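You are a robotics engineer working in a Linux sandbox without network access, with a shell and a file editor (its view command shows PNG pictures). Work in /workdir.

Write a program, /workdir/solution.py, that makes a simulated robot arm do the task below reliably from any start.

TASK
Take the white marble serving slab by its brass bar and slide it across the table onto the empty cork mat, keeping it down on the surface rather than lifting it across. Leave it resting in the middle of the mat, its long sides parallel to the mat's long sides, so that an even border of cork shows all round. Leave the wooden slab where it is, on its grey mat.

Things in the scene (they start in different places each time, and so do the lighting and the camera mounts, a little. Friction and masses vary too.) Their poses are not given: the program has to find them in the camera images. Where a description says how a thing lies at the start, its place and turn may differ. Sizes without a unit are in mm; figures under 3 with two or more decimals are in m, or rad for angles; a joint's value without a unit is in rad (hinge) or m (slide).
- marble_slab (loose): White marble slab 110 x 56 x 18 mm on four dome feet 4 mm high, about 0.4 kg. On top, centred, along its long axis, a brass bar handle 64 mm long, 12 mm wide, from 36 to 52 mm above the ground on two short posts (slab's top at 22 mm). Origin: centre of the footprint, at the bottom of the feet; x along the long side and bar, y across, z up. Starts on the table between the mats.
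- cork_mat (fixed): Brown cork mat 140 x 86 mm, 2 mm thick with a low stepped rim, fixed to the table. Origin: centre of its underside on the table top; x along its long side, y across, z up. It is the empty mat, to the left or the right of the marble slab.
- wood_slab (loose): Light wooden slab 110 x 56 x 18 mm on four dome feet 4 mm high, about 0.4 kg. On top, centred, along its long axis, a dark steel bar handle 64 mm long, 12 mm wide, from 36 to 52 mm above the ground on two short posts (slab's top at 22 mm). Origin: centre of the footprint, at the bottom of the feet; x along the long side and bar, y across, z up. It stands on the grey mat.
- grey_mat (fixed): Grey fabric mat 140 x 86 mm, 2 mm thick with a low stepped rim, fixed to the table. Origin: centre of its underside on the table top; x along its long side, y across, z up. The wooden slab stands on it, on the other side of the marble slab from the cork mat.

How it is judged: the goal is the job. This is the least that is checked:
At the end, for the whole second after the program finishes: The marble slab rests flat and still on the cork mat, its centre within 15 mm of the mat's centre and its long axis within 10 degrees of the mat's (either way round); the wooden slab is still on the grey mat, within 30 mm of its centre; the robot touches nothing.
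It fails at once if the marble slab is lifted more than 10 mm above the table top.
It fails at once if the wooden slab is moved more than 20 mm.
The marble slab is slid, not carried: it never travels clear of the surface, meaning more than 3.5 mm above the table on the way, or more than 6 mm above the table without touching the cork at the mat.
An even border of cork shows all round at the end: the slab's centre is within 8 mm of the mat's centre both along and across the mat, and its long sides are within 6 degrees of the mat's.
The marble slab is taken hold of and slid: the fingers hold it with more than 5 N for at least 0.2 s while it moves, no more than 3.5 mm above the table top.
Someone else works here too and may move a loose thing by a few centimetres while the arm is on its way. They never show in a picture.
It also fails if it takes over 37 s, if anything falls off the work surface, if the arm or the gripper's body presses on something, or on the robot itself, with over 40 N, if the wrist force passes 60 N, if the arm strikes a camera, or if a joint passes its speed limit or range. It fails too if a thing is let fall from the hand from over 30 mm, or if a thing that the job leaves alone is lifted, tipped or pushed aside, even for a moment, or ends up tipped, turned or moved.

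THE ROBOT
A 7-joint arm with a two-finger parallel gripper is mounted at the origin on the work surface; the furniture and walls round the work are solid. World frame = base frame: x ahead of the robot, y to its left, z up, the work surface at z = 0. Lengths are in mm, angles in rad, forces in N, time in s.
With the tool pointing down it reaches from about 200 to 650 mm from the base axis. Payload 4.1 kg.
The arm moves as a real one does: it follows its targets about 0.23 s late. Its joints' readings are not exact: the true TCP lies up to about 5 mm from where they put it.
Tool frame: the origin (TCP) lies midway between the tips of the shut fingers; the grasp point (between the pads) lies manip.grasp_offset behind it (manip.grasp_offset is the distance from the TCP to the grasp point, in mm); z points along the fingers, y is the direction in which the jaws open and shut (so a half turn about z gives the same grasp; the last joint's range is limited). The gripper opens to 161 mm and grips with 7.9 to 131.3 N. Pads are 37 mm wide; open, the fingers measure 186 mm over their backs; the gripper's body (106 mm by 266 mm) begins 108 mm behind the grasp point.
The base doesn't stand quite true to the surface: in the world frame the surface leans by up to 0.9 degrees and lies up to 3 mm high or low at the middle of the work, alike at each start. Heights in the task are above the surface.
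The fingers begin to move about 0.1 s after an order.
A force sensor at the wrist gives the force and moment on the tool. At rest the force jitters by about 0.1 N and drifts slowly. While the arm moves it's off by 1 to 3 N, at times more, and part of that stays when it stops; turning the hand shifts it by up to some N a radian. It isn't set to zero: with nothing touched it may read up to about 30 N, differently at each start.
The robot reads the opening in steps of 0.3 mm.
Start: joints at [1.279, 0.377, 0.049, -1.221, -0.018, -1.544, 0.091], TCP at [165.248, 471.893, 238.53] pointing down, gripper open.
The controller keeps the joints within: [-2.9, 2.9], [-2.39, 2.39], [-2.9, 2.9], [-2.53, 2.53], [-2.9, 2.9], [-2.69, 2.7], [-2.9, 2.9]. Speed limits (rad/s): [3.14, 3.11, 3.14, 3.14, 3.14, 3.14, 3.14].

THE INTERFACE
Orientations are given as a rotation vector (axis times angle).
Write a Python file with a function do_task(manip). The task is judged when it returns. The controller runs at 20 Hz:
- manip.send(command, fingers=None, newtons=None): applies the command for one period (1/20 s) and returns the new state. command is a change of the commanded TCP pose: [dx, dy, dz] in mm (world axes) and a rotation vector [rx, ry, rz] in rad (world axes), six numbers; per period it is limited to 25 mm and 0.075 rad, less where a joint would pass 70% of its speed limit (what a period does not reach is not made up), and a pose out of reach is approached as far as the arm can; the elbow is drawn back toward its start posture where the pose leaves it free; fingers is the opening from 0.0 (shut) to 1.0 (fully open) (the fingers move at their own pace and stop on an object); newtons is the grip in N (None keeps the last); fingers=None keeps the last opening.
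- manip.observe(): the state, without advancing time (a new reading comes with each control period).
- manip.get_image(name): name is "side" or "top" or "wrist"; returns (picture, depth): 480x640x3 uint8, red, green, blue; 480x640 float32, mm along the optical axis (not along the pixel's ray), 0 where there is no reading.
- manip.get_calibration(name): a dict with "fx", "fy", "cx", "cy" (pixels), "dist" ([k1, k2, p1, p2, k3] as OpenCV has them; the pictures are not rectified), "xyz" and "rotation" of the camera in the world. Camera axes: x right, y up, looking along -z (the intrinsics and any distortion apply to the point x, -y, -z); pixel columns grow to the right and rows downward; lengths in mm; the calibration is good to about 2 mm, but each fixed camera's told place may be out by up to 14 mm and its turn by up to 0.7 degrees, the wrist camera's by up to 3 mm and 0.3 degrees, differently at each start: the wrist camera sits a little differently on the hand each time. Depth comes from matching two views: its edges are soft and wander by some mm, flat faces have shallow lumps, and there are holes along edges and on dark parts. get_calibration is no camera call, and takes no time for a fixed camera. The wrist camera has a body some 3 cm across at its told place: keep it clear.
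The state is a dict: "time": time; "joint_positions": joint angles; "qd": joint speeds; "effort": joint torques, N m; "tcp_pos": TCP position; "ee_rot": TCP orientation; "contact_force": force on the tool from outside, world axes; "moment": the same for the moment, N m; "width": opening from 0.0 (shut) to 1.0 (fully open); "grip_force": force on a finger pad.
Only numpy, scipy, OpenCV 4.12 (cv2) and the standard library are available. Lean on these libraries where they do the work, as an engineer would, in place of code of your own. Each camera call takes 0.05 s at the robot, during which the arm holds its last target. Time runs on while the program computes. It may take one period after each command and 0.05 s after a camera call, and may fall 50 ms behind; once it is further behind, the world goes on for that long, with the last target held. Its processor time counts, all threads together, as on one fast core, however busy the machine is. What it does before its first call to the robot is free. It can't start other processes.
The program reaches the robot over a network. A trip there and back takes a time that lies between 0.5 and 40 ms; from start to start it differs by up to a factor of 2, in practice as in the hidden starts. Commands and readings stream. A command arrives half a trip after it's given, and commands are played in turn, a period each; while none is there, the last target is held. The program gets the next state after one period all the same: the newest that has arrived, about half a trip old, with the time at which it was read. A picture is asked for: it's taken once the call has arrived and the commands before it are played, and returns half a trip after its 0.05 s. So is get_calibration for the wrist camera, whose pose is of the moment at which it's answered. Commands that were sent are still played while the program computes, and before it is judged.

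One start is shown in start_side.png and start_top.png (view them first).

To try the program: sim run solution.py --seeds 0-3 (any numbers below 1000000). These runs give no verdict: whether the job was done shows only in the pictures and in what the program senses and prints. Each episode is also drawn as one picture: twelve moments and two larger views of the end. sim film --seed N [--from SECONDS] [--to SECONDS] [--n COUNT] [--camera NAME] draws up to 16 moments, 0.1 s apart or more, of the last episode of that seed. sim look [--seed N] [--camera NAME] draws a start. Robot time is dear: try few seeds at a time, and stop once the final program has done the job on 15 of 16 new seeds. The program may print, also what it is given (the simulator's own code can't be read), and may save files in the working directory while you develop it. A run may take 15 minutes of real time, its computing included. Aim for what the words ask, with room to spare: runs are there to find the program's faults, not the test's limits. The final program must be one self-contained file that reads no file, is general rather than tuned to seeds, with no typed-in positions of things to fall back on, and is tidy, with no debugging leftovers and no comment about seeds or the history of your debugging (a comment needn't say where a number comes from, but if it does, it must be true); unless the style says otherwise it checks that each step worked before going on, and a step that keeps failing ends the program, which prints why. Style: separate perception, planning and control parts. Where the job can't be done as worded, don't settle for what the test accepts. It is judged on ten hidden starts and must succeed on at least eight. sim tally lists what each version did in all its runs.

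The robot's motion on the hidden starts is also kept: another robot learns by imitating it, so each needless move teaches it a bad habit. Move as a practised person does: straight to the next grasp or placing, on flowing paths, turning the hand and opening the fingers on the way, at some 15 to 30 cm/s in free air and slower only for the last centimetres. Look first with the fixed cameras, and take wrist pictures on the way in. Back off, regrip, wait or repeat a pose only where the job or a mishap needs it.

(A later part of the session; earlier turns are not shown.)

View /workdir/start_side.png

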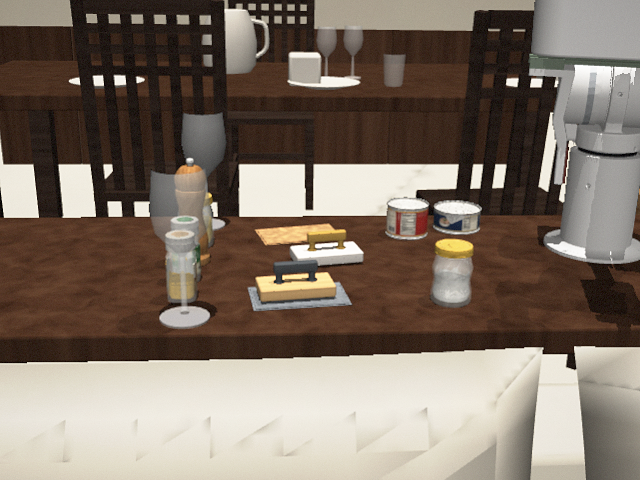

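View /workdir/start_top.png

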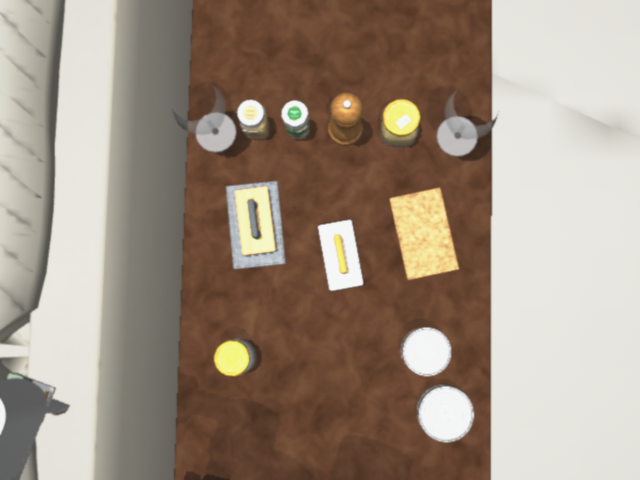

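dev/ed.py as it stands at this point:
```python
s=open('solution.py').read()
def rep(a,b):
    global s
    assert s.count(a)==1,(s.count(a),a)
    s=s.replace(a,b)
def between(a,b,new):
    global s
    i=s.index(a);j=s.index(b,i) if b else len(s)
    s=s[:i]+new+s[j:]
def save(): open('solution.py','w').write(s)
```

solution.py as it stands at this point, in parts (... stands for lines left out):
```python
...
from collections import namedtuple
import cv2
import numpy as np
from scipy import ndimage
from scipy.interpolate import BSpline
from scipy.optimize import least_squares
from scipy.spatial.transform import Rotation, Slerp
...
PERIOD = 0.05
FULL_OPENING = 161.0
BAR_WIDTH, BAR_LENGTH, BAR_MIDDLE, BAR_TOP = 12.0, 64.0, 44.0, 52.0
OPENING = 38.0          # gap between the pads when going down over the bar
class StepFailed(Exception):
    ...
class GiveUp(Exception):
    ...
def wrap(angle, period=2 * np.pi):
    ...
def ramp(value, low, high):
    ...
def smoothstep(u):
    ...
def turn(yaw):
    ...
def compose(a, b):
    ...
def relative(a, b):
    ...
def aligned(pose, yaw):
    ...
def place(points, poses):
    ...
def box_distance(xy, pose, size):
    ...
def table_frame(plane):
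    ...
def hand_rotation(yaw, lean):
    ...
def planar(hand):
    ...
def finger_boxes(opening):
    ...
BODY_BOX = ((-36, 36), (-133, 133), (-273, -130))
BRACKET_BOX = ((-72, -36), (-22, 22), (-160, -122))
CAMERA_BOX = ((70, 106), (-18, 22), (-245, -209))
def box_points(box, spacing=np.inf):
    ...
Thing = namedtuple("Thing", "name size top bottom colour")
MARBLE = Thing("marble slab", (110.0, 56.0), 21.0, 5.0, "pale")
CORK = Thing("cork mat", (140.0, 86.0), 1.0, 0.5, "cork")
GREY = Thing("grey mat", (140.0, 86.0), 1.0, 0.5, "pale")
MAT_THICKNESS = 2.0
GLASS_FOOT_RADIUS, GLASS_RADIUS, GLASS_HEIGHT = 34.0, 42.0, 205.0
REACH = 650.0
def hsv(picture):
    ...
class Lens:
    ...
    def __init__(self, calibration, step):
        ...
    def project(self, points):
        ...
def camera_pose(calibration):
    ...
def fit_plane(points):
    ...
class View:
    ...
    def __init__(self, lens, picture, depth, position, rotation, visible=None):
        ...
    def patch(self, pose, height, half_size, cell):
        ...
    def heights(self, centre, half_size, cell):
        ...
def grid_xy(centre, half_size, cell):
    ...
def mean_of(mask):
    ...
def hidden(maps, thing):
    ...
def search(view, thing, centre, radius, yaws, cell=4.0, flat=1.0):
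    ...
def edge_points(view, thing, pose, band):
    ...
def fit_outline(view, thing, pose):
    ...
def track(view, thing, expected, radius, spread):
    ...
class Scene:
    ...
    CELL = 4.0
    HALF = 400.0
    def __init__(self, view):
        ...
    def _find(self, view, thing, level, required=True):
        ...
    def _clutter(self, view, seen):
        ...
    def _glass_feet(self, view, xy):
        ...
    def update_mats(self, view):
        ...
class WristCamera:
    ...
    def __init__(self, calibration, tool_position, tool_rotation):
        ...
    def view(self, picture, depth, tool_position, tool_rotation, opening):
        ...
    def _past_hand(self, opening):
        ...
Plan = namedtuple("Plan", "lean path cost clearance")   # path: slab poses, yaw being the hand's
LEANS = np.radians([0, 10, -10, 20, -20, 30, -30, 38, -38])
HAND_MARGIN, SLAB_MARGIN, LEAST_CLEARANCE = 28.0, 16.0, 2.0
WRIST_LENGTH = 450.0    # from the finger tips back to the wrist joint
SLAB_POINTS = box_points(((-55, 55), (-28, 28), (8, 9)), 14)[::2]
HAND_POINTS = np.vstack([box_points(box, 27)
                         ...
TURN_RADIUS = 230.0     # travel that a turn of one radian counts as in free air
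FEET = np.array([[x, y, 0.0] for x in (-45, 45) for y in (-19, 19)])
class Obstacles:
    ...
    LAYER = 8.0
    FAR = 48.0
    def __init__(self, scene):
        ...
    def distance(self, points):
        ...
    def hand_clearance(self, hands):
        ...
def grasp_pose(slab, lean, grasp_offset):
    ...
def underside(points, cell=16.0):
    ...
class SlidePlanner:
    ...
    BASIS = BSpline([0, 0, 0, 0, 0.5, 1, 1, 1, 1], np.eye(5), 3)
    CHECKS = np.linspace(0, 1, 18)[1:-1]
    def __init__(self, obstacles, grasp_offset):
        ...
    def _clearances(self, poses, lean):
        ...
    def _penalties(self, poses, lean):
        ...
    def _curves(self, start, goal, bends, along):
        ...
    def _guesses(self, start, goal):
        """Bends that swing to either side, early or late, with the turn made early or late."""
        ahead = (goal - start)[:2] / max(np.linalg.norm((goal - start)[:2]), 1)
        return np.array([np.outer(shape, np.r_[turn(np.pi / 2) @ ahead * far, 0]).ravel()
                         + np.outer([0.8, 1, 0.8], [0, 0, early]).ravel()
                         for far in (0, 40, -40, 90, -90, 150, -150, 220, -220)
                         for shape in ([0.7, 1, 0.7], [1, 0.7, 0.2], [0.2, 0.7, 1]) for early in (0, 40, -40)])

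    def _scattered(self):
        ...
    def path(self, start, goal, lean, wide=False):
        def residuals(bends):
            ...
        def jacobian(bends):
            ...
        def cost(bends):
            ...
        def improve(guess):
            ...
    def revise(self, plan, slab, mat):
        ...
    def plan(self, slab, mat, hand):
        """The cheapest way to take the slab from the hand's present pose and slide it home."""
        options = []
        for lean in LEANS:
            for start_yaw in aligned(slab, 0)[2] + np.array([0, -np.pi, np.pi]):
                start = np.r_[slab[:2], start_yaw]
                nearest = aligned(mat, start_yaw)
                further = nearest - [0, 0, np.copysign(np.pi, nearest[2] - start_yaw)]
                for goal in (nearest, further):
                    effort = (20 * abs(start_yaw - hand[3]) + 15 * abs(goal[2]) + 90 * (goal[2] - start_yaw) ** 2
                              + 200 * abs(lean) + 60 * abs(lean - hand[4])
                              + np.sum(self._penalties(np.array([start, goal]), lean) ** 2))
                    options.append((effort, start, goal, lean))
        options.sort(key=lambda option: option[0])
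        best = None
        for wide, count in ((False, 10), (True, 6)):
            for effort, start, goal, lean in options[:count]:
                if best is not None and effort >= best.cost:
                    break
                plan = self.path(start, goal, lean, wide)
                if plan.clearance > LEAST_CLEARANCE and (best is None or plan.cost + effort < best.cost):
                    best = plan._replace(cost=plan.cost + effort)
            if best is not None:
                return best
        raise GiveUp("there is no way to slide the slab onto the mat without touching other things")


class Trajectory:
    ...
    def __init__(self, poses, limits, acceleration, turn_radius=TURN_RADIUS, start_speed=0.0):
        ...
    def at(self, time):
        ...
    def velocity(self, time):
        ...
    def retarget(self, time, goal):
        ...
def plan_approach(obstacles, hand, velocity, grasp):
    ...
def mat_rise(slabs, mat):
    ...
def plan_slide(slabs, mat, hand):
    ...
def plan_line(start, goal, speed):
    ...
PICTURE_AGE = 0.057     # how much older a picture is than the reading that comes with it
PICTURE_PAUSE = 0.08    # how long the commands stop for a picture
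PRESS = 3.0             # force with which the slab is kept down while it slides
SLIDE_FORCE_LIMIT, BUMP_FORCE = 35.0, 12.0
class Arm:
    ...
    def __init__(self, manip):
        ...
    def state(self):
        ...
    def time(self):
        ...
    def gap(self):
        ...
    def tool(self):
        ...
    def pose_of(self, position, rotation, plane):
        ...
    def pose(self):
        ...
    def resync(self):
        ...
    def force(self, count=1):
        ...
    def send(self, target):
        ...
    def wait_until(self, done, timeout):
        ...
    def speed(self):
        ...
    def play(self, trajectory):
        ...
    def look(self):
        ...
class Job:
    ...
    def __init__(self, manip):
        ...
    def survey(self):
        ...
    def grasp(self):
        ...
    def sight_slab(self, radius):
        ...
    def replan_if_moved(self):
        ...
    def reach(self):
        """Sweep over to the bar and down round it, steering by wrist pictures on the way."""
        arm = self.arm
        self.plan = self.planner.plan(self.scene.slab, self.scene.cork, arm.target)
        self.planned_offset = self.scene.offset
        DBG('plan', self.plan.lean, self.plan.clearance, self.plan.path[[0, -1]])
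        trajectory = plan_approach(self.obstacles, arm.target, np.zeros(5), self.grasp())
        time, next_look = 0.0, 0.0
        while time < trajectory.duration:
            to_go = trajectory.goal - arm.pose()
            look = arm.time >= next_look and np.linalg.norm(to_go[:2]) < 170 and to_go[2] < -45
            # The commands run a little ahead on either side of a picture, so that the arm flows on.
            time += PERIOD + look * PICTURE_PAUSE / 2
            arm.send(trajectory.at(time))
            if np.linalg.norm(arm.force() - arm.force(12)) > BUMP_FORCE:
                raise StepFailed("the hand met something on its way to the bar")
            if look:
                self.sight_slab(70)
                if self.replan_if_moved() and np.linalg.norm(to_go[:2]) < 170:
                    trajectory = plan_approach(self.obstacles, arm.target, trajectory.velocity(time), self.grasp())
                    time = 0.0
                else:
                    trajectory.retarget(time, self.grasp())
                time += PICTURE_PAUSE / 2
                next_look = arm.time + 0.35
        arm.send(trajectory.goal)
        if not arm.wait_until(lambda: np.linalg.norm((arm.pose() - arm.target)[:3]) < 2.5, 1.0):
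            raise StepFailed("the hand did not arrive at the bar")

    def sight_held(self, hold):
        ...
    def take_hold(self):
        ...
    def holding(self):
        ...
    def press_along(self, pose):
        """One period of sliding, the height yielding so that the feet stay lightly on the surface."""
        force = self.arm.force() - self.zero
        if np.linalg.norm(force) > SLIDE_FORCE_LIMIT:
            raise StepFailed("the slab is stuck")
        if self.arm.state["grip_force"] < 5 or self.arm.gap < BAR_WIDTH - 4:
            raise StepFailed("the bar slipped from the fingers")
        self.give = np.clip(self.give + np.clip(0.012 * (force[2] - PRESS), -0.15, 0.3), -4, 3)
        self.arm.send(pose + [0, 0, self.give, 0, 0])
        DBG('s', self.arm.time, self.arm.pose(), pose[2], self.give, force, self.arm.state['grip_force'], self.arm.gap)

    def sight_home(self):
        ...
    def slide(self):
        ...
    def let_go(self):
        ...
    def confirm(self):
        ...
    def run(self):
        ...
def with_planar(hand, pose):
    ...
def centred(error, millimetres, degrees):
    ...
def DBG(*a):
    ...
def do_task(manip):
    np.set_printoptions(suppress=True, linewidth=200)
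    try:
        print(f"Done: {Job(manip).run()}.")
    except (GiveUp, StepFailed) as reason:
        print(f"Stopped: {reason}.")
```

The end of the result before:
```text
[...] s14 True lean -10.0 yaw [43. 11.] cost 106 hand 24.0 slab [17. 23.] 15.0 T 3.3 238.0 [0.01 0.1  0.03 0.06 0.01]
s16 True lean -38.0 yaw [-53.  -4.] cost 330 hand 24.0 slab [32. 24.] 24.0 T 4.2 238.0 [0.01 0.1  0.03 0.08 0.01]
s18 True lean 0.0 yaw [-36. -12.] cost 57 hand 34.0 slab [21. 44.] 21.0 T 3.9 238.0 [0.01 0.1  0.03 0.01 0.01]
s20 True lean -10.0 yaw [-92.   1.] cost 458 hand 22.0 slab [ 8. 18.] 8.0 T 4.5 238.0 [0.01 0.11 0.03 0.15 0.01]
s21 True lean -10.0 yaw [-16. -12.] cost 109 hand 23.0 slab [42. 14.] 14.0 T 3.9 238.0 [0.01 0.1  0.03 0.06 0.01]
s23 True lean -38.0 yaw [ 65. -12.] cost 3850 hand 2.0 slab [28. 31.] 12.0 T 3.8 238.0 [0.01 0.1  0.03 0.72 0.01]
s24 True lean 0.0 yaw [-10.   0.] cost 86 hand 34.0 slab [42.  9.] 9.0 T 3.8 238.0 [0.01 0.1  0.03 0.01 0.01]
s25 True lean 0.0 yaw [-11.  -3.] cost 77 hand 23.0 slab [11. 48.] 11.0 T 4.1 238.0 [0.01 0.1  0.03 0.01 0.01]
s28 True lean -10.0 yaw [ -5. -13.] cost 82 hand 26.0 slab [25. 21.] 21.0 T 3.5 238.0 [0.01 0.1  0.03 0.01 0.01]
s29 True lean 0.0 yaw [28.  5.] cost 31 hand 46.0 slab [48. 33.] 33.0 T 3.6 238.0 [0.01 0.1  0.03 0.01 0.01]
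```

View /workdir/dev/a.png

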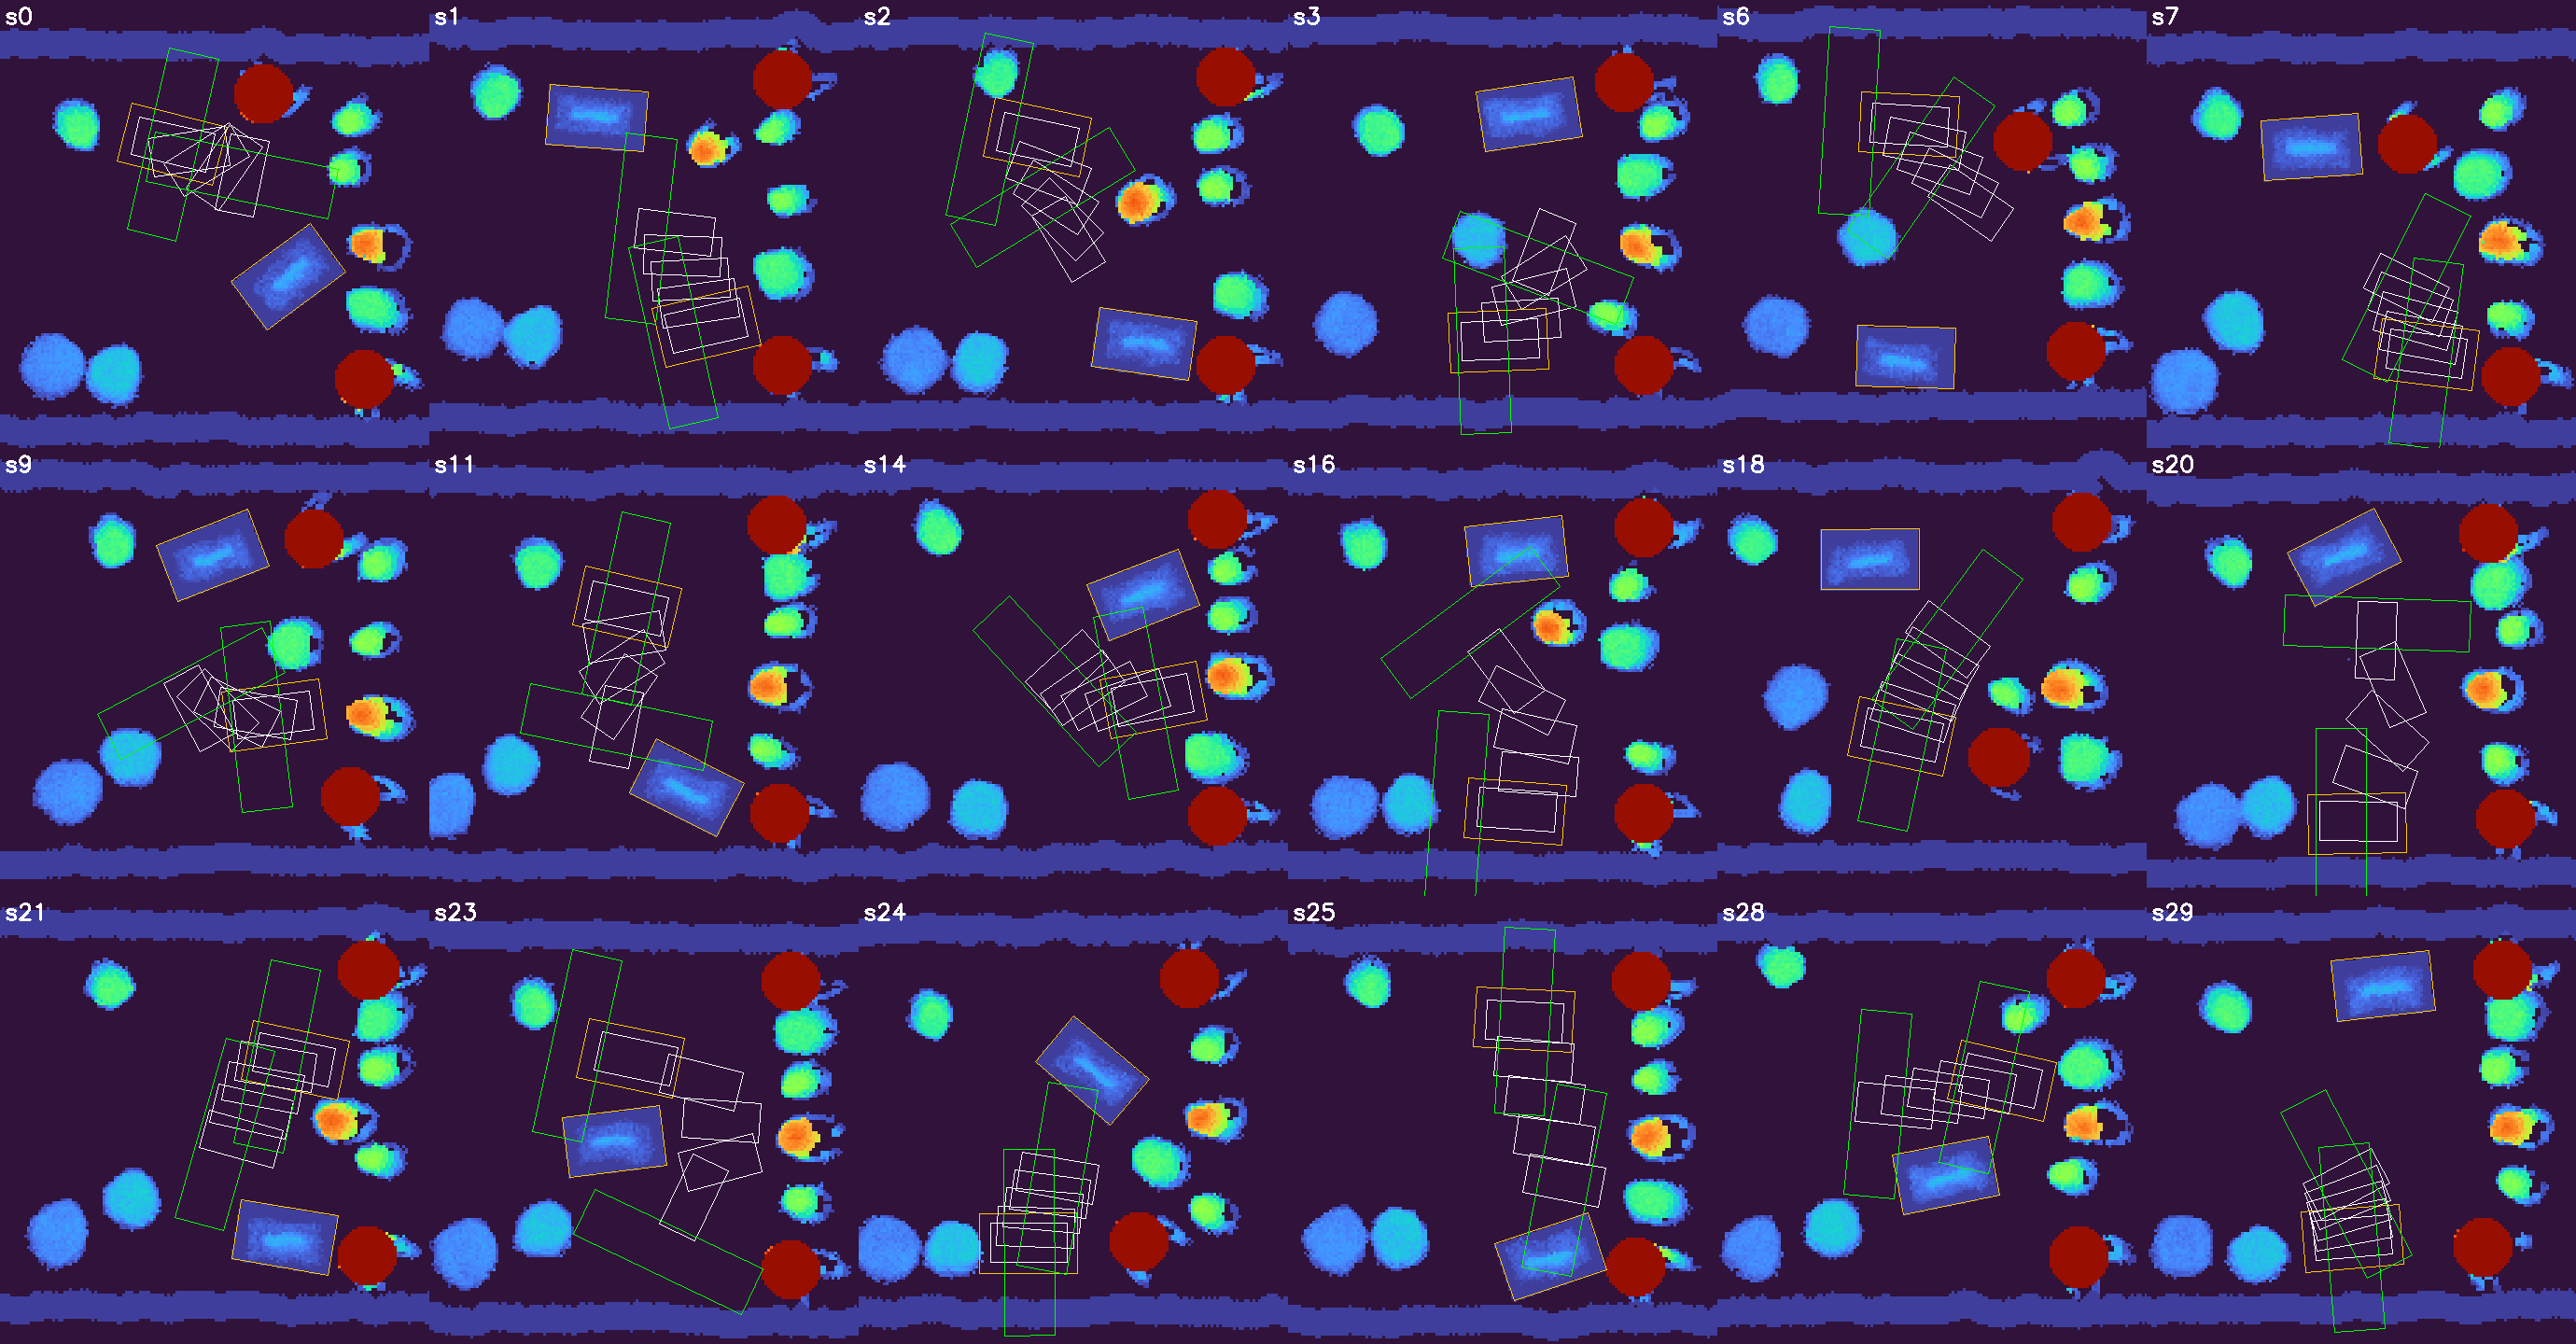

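```bash
cd /workdir; cat > dev/e3.py <<'E'
from ed import *
rep('''            if best is not None:
                return best
        raise GiveUp("there is no way to slide the slab onto the mat without touching other things")
''','''            if best is not None and best.clearance > 7:
                break
        if best is None:
            raise GiveUp("there is no way to slide the slab onto the mat without touching other things")
        return best
''')
rep("for early in (0, 40, -40)])","for early in (0, 50, -50)])")
rep("        DBG('s', self.arm.time, self.arm.pose(), pose[2], self.give, force, self.arm.state['grip_force'], self.arm.gap)\n","        LOG.append(np.r_[force, self.give, self.arm.state['joint_positions']])\n")
rep("def DBG(","LOG = []\n\n\ndef DBG(")
rep("self.plan.path[[0, -1]])","self.plan.path[0], self.plan.path[-1], self.arm.time)")
s_=open('solution.py').read()
rep('''        print(f"Stopped: {reason}.")
''','''        print(f"Stopped: {reason}.")
    if LOG:
        L = np.array(LOG); DBG('fz', L[::2, 2].round().astype(int), 'give', L[:, 3].min(), L[:, 3].max()); DBG('q', L[0, 4:], L[-1, 4:])
''')
save()
E
python3 dev/e3.py;  OMP_NUM_THREADS=1 OPENBLAS_NUM_THREADS=1 python3 dev/t.py | sed 's/\[[^]]*\] \[[^]]*\] //' | grep -E "s23|s2 "; sim run solution.py --seeds 2,6,16,23
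```

```text
s2 True lean -30.0 yaw [-59. -12.] cost 467 hand 13.0 slab [48. 18.] 18.0 T 4.2 238.0 [0.01 0.1  0.03 0.06 0.01]
s23 True lean -20.0 yaw [-115.  -12.] cost 819 hand 16.0 slab [28. 31.] 10.0 T 5.2 238.0 [0.01 0.1  0.03 1.34 0.01]
seed 2: ran (15.92 s, 0.61 s of it while the program computed)
  peaks (forces smoothed over 0.04 s; joint_speed as a share of its limit): {'wrist_N': 2.3, 'joint_speed': 0.34}; upsets: ['marble_slab was moved 19 mm at 3.4 s']
  printed:
    plan -0.52 13.34804 [463.96  52.37  -1.02] [418.99 198.03  -0.21] 0.18
    sight 3.02 [378.52 174.12 202.08  -0.78  -0.46] [451.89  46.71   2.12] [407.23 191.84   2.93] [-11.76  -6.2 ] [-0.19 -0.21] 3.22
    sight 3.51 [432.17  91.77 176.04  -1.01  -0.52] [467.98  38.07   2.12] [407.23 191.84   2.93] [-11.76  -6.2 ] [-0.22 -0.23] 3.01
    replan 3.51 [15.78 -8.1   0.  ] -0.52 13.282478
    sight 4.03 [458.83  47.6  120.02  -1.03  -0.52] None [407.23 191.84   2.93] [-11.76  -6.2 ] [-0.23 -0.24] 3.25
    Backing off: the slab is not seen at the fingers.
    sight 6.79 [465.64  42.81 125.2   -1.02  -0.52] None [407.23 191.84   2.93] [-11.76  -6.2 ] [-0.21 -0.23] 2.51
    plan 0.52 7.3123536 [467.98  38.07  -1.02] [407.23 191.84  -0.21] 6.79
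    sight 7.09 [465.43  42.56 125.29  -1.02  -0.52] None [407.23 191.84   2.93] [-11.76  -6.2 ] [-0.21 -0.25] 2.45
    sight 7.58 [464.01  41.11 122.13  -1.02  -0.36] None [407.23 191.84   2.93] [-11.76  -6.2 ] [-0.13 -0.45] 2.43
    sight 8.06 [465.2   37.69 119.26  -1.03  -0.04] [468.03  37.03   2.12] [407.23 191.84   2.93] [-11.76  -6.2 ] [-0.17 -0.51] 2.82
    sight 8.54 [467.48  35.89 114.68  -1.03   0.29] [467.7   36.85   2.11] [407.23 191.84   2.93] [-11.76  -6.2 ] [-0.2  -0.56] 3.2
    sight 9.02 [469.54  31.06  88.84  -1.03   0.51] [468.1   37.03   2.12] [407.23 191.84   2.93] [-11.76  -6.2 ] [-0.23 -0.53] 3.78
    Backing off: the slab is not seen at the fingers.
    sight 11.44 [470.5   32.07 125.05  -1.03   0.52] [467.54  36.93   2.12] [406.11 190.78   2.94] [-12.88  -7.26] [-0.36 -0.4 ] 3.43
    plan 0.52 9.01029 [467.54  36.93  -1.03] [406.11 190.78  -0.2 ] 11.44
    sight 11.75 [470.11  32.22 124.95  -1.03   0.52] [467.57  37.     2.12] [406.17 190.8    2.93] [-12.81  -7.24] [-0.35 -0.41] 3.34
    sight 12.23 [470.07  33.09  92.11  -1.03   0.52] [467.84  36.81   2.12] [406.17 190.8    2.93] [-12.81  -7.24] [-0.33 -0.42] 4.05
    Backing off: the slab is not seen at the fingers.
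    sight 14.6 [470.22  32.73 124.81  -1.03   0.52] [467.6   36.89   2.12] [406.01 190.72   2.94] [-12.98  -7.32] [-0.36 -0.42] 3.37
    Stopped: three tries have failed.
seed 6: ran (13.22 s, 0.12 s of it while the program computed)
  peaks (forces smoothed over 0.04 s; joint_speed as a share of its limit): {'wrist_N': 1.77, 'joint_speed': 0.33}
  printed:
    plan -0.66 18.982424 [525.73  81.19  -0.61] [437.83 193.29  -0.06] 0.18
    sight 2.8 [425.49 188.21 201.09  -0.43  -0.59] [525.89  84.55   2.53] [437.62 197.81  -0.06] [-0.21  4.52] [-0.25 -0.06] 5.28
    sight 3.28 [495.04 116.04 172.85  -0.61  -0.66] [524.04  84.33   2.53] [435.99 197.38  -0.06] [-1.84  4.09] [-0.21 -0.15] 5.24
    sight 3.77 [519.61  89.25 106.13  -0.62  -0.66] None [436.46 196.59  -0.06] [-1.37  3.3 ] [-0.2  -0.14] 5.91
    Backing off: the slab is not seen at the fingers.
    sight 6.08 [518.96  87.22 126.52  -0.61  -0.66] None [436.52 196.24  -0.06] [-1.31  2.95] [-0.21 -0.16] 4.99
    plan -0.66 19.240685 [524.57  83.19  -0.61] [436.52 196.24  -0.06] 6.08
    sight 6.22 [519.34  87.35 127.21  -0.62  -0.66] None [436.52 196.24  -0.06] [-1.31  2.95] [-0.19 -0.16] 4.84
    sight 6.7 [520.13  86.88  94.68  -0.62  -0.66] None [436.64 196.57  -0.06] [-1.19  3.28] [-0.18 -0.16] 5.59
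    Backing off: the slab is not seen at the fingers.
    sight 8.97 [519.42  87.31 127.25  -0.61  -0.66] None [436.58 196.38  -0.06] [-1.25  3.09] [-0.19 -0.17] 4.89
    plan -0.66 19.240685 [524.64  83.33  -0.61] [436.58 196.38  -0.06] 8.97
    sight 9.1 [519.69  87.42 127.78  -0.62  -0.66] None [436.59 196.21  -0.06] [-1.24  2.92] [-0.18 -0.15] 4.85
    sight 9.58 [520.18  86.9   95.23  -0.62  -0.66] None [436.65 196.5   -0.06] [-1.18  3.21] [-0.17 -0.17] 5.55
    Backing off: the slab is not seen at the fingers.
    sight 11.9 [519.39  87.28 127.29  -0.62  -0.66] None [436.67 196.31  -0.06] [-1.16  3.02] [-0.2  -0.16] 4.92
    Stopped: three tries have failed.
seed 16: stopped at 7.73 s: the force at the wrist passed 60 N (7.73 s, 0.41 s of it while the program computed)
  peaks (forces smoothed over 0.04 s; joint_speed as a share of its limit): {'wrist_N': 60.44, 'joint_speed': 0.67}; upsets: ['marble_slab was moved 20 mm at 2.9 s']
  printed:
    plan -0.66 24.018959 [476.28  63.01  -0.93] [ 488.26 -138.18   -0.08] 0.19
    sight 3.05 [391.13 176.21 200.7   -0.72  -0.59] [503.44  69.02   2.21] [ 496.37 -128.05    3.06] [ 8.1  10.13] [-0.25 -0.11] 1.27
    replan 3.05 [19.05 -4.12  0.  ] -0.35 19.16247
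    sight 3.56 [425.61 133.24 190.63  -0.77  -0.64] [503.02  67.8    2.21] [ 494.97 -128.97    3.06] [6.71 9.22] [-0.2  -0.19] 1.35
    sight 4.05 [443.21 113.94 183.88  -0.32  -0.59] [502.26  66.83   2.2 ] [ 492.8  -130.19    3.06] [4.54 7.99] [-0.19 -0.23] 0.91
    sight 4.55 [447.83 103.63 174.97   0.11  -0.54] [502.12  66.24   2.21] [ 494.24 -130.93    3.06] [5.97 7.25] [-0.23 -0.2 ] 0.56
    sight 5.05 [450.98  95.56 170.22   0.37  -0.51] [501.35  65.91   2.21] [ 494.   -131.55    3.06] [5.73 6.63] [-0.27 -0.2 ] 0.1
    sight 5.54 [455.34  88.49 165.69   0.69  -0.47] [501.1   65.43   2.2 ] [ 494.   -131.55    3.06] [5.73 6.63] [-0.26 -0.16] 0.53
    sight 6.03 [464.85  83.32 160.14   1.11  -0.44] [501.47  64.77   2.21] [ 494.   -131.55    3.06] [5.73 6.63] [-0.24 -0.18] 0.78
    sight 6.52 [474.39  77.29 151.98   1.52  -0.4 ] [502.06  64.24   2.2 ] [ 494.   -131.55    3.06] [5.73 6.63] [-0.24 -0.24] 1.05
    sight 7.02 [489.93  66.07 120.2    1.82  -0.37] None [ 494.   -131.55    3.06] [5.73 6.63] [-0.2  -0.24] 0.58
    Backing off: the hand met something on its way to the bar.
seed 23: ran (17.55 s, 2.33 s of it while the program computed)
  peaks (forces smoothed over 0.04 s; joint_speed as a share of its limit): {'wrist_N': 11.35, 'joint_speed': 0.38}; upsets: ['marble_slab was moved 27 mm at 5.1 s']
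  printed:
    plan -0.35 10.090156 [542.26 -38.28  -2.02] [451.81 160.72  -0.21] 0.2
    sight 5.37 [459.71  79.94 199.69  -1.8   -0.32] [562.36 -13.19   1.14] [450.27 167.59   2.94] [-1.54  6.86] [-0.22 -0.07] 4.75
    replan 5.37 [21.64 18.23  0.02] 0.17 5.060505
    sight 6.29 [486.87  42.49 187.92  -1.92  -0.34] [563.33 -15.27   1.14] [451.5  166.41   2.94] [-0.31  5.69] [-0.19 -0.08] 4.48
    sight 6.78 [505.3   21.94 181.33  -1.52  -0.26] [561.27 -16.     1.13] [450.06 166.98   2.94] [-1.75  6.26] [-0.3 -0.2] 4.56
    sight 7.25 [515.16  11.87 175.97  -1.07  -0.19] [560.69 -16.76   1.12] [450.06 166.98   2.94] [-1.75  6.26] [-0.28 -0.3 ] 4.53
    sight 7.73 [521.74   5.65 169.89  -0.62  -0.11] [560.8  -17.19   1.13] [450.06 166.98   2.94] [-1.75  6.26] [-0.33 -0.27] 4.61
    sight 8.22 [528.51   1.28 164.64  -0.18  -0.04] [561.15 -17.65   1.13] [450.06 166.98   2.94] [-1.75  6.26] [-0.27 -0.32] 4.34
    sight 8.7 [535.36  -2.15 158.39   0.25   0.03] [561.75 -18.17   1.13] [450.02 163.98   2.94] [-1.78  3.26] [-0.29 -0.37] 4.49
    sight 9.18 [542.82  -6.78 150.69   0.65   0.09] [562.51 -18.29   1.14] [450.57 163.76   2.94] [-1.24  3.04] [-0.24 -0.4 ] 4.53
    sight 9.67 [553.57 -12.14 137.45   1.03   0.15] [563.21 -18.2    1.13] [451.44 163.99   2.94] [-0.37  3.27] [-0.19 -0.36] 4.47
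    sight 10.15 [563.85 -16.8   81.19   1.13   0.17] [563.45 -17.83   1.14] [450.88 163.37   2.94] [-0.93  2.65] [-0.19 -0.39] 5.39
    hold 10.83 [-2.15  0.21 -0.  ] [-1.82 -0.    0.  ] [-0.16 -0.4 ] 4.65 5.38
    home 13.97 [-2.69 -0.12 -0.01] [450.79 163.33  -0.19] [44.48 16.5   0.04] True
    home 14.85 [-3.01 -0.27  0.  ] [449.77 164.36  -0.19] [0.62 0.75 0.01] True
    sight 16.23 [453.59 162.98 120.18  -0.19   0.17] [452.11 163.52  -0.19] [449.49 164.04   2.94] [-2.32  3.32] [-0.32 -0.32] 4.78
    Done: the slab lies +2.7 mm along, +0.0 mm across and +0.5 degrees off the middle of the mat.
    fz [1 0 2 2 1 2 3 4 5 7 8 8 8 8 7 7 3 3 4 4 5 6 4 4 3 3 2 1 3 3 1 1 2 2 3] give -0.74 0.34
    q [ 0.06  0.72  0.15 -1.29 -0.26 -1.26 -0.86] [ 0.36  0.64 -0.01 -1.41  0.1  -1.25  0.5 ]
seed 2 drawn, picture: /workdir/pics/film_25_2.png
seed 6 drawn, picture: /workdir/pics/film_25_6.png
seed 16 drawn, picture: /workdir/pics/film_25_16.png
seed 23 drawn, picture: /workdir/pics/film_25_23.png
4 run
```

View /workdir/pics/film_25_16.png

```bash
cd /workdir; sim film --seed 6 --from 3.4 --to 4.7 --n 4 --camera wrist; sim film --seed 2 --from 4 --to 10 --n 7 --camera wrist; ls -t pics | head -3; python3 -c "
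import cv2,glob,os,numpy as np
f=sorted(glob.glob('pics/part*'),key=os.path.getmtime)[-2:]
a=[cv2.imread(x) for x in f];w=max(x.shape[1] for x in a)
cv2.imwrite('dev/a.png',np.vstack([np.pad(x,((0,0),(0,w-x.shape[1]),(0,0))) for x in a]))"
```

View /workdir/dev/a.png

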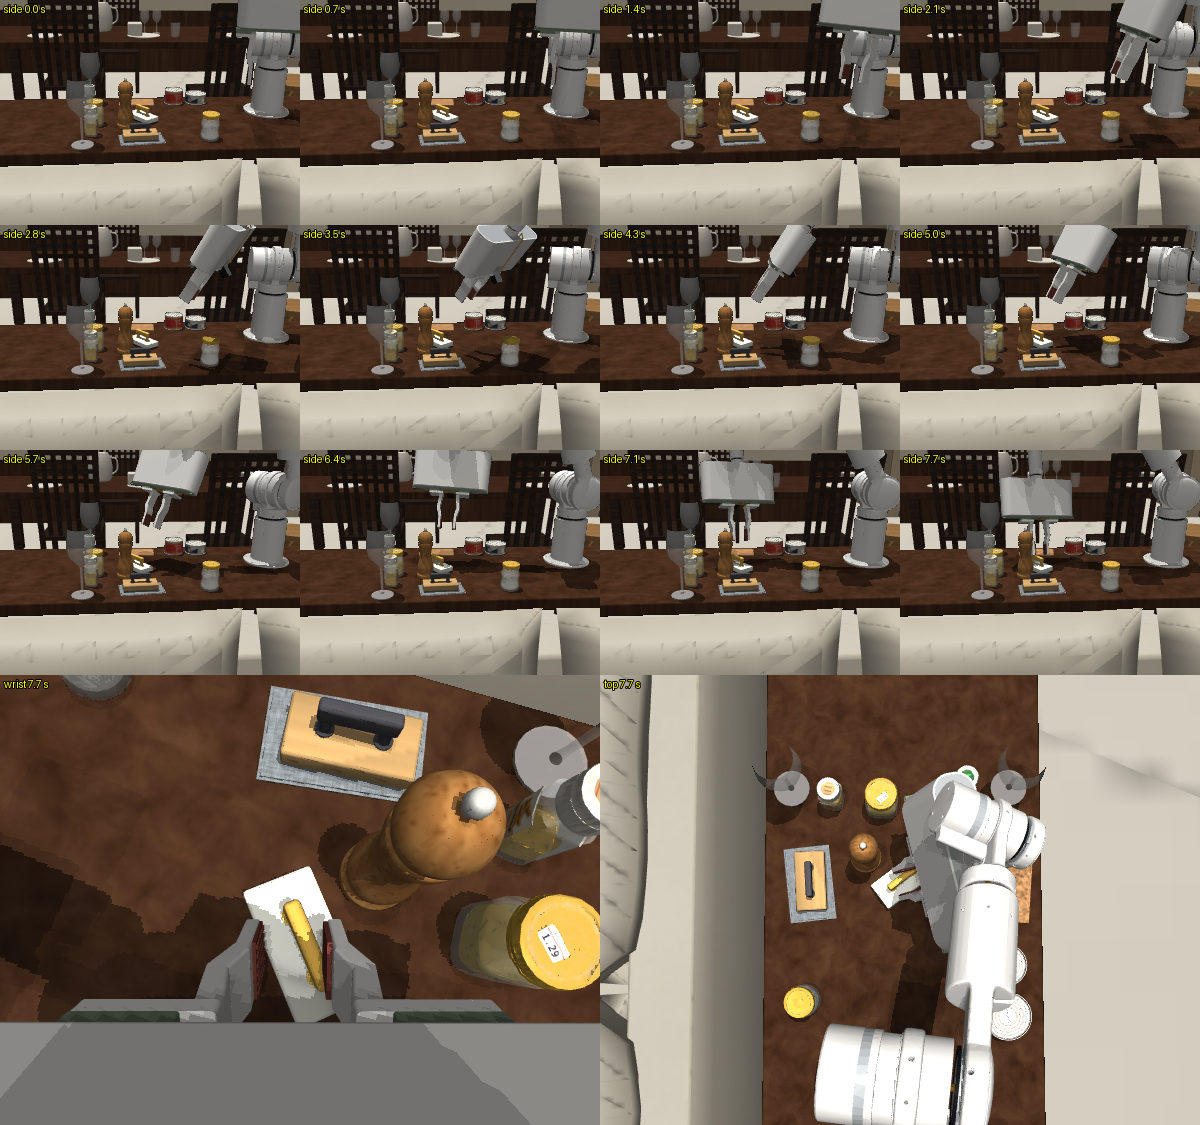

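```text
picture: /workdir/pics/part_1_6.png
picture: /workdir/pics/part_2_2.png
part_2_2.png
part_1_6.png
film_25_23.png
```

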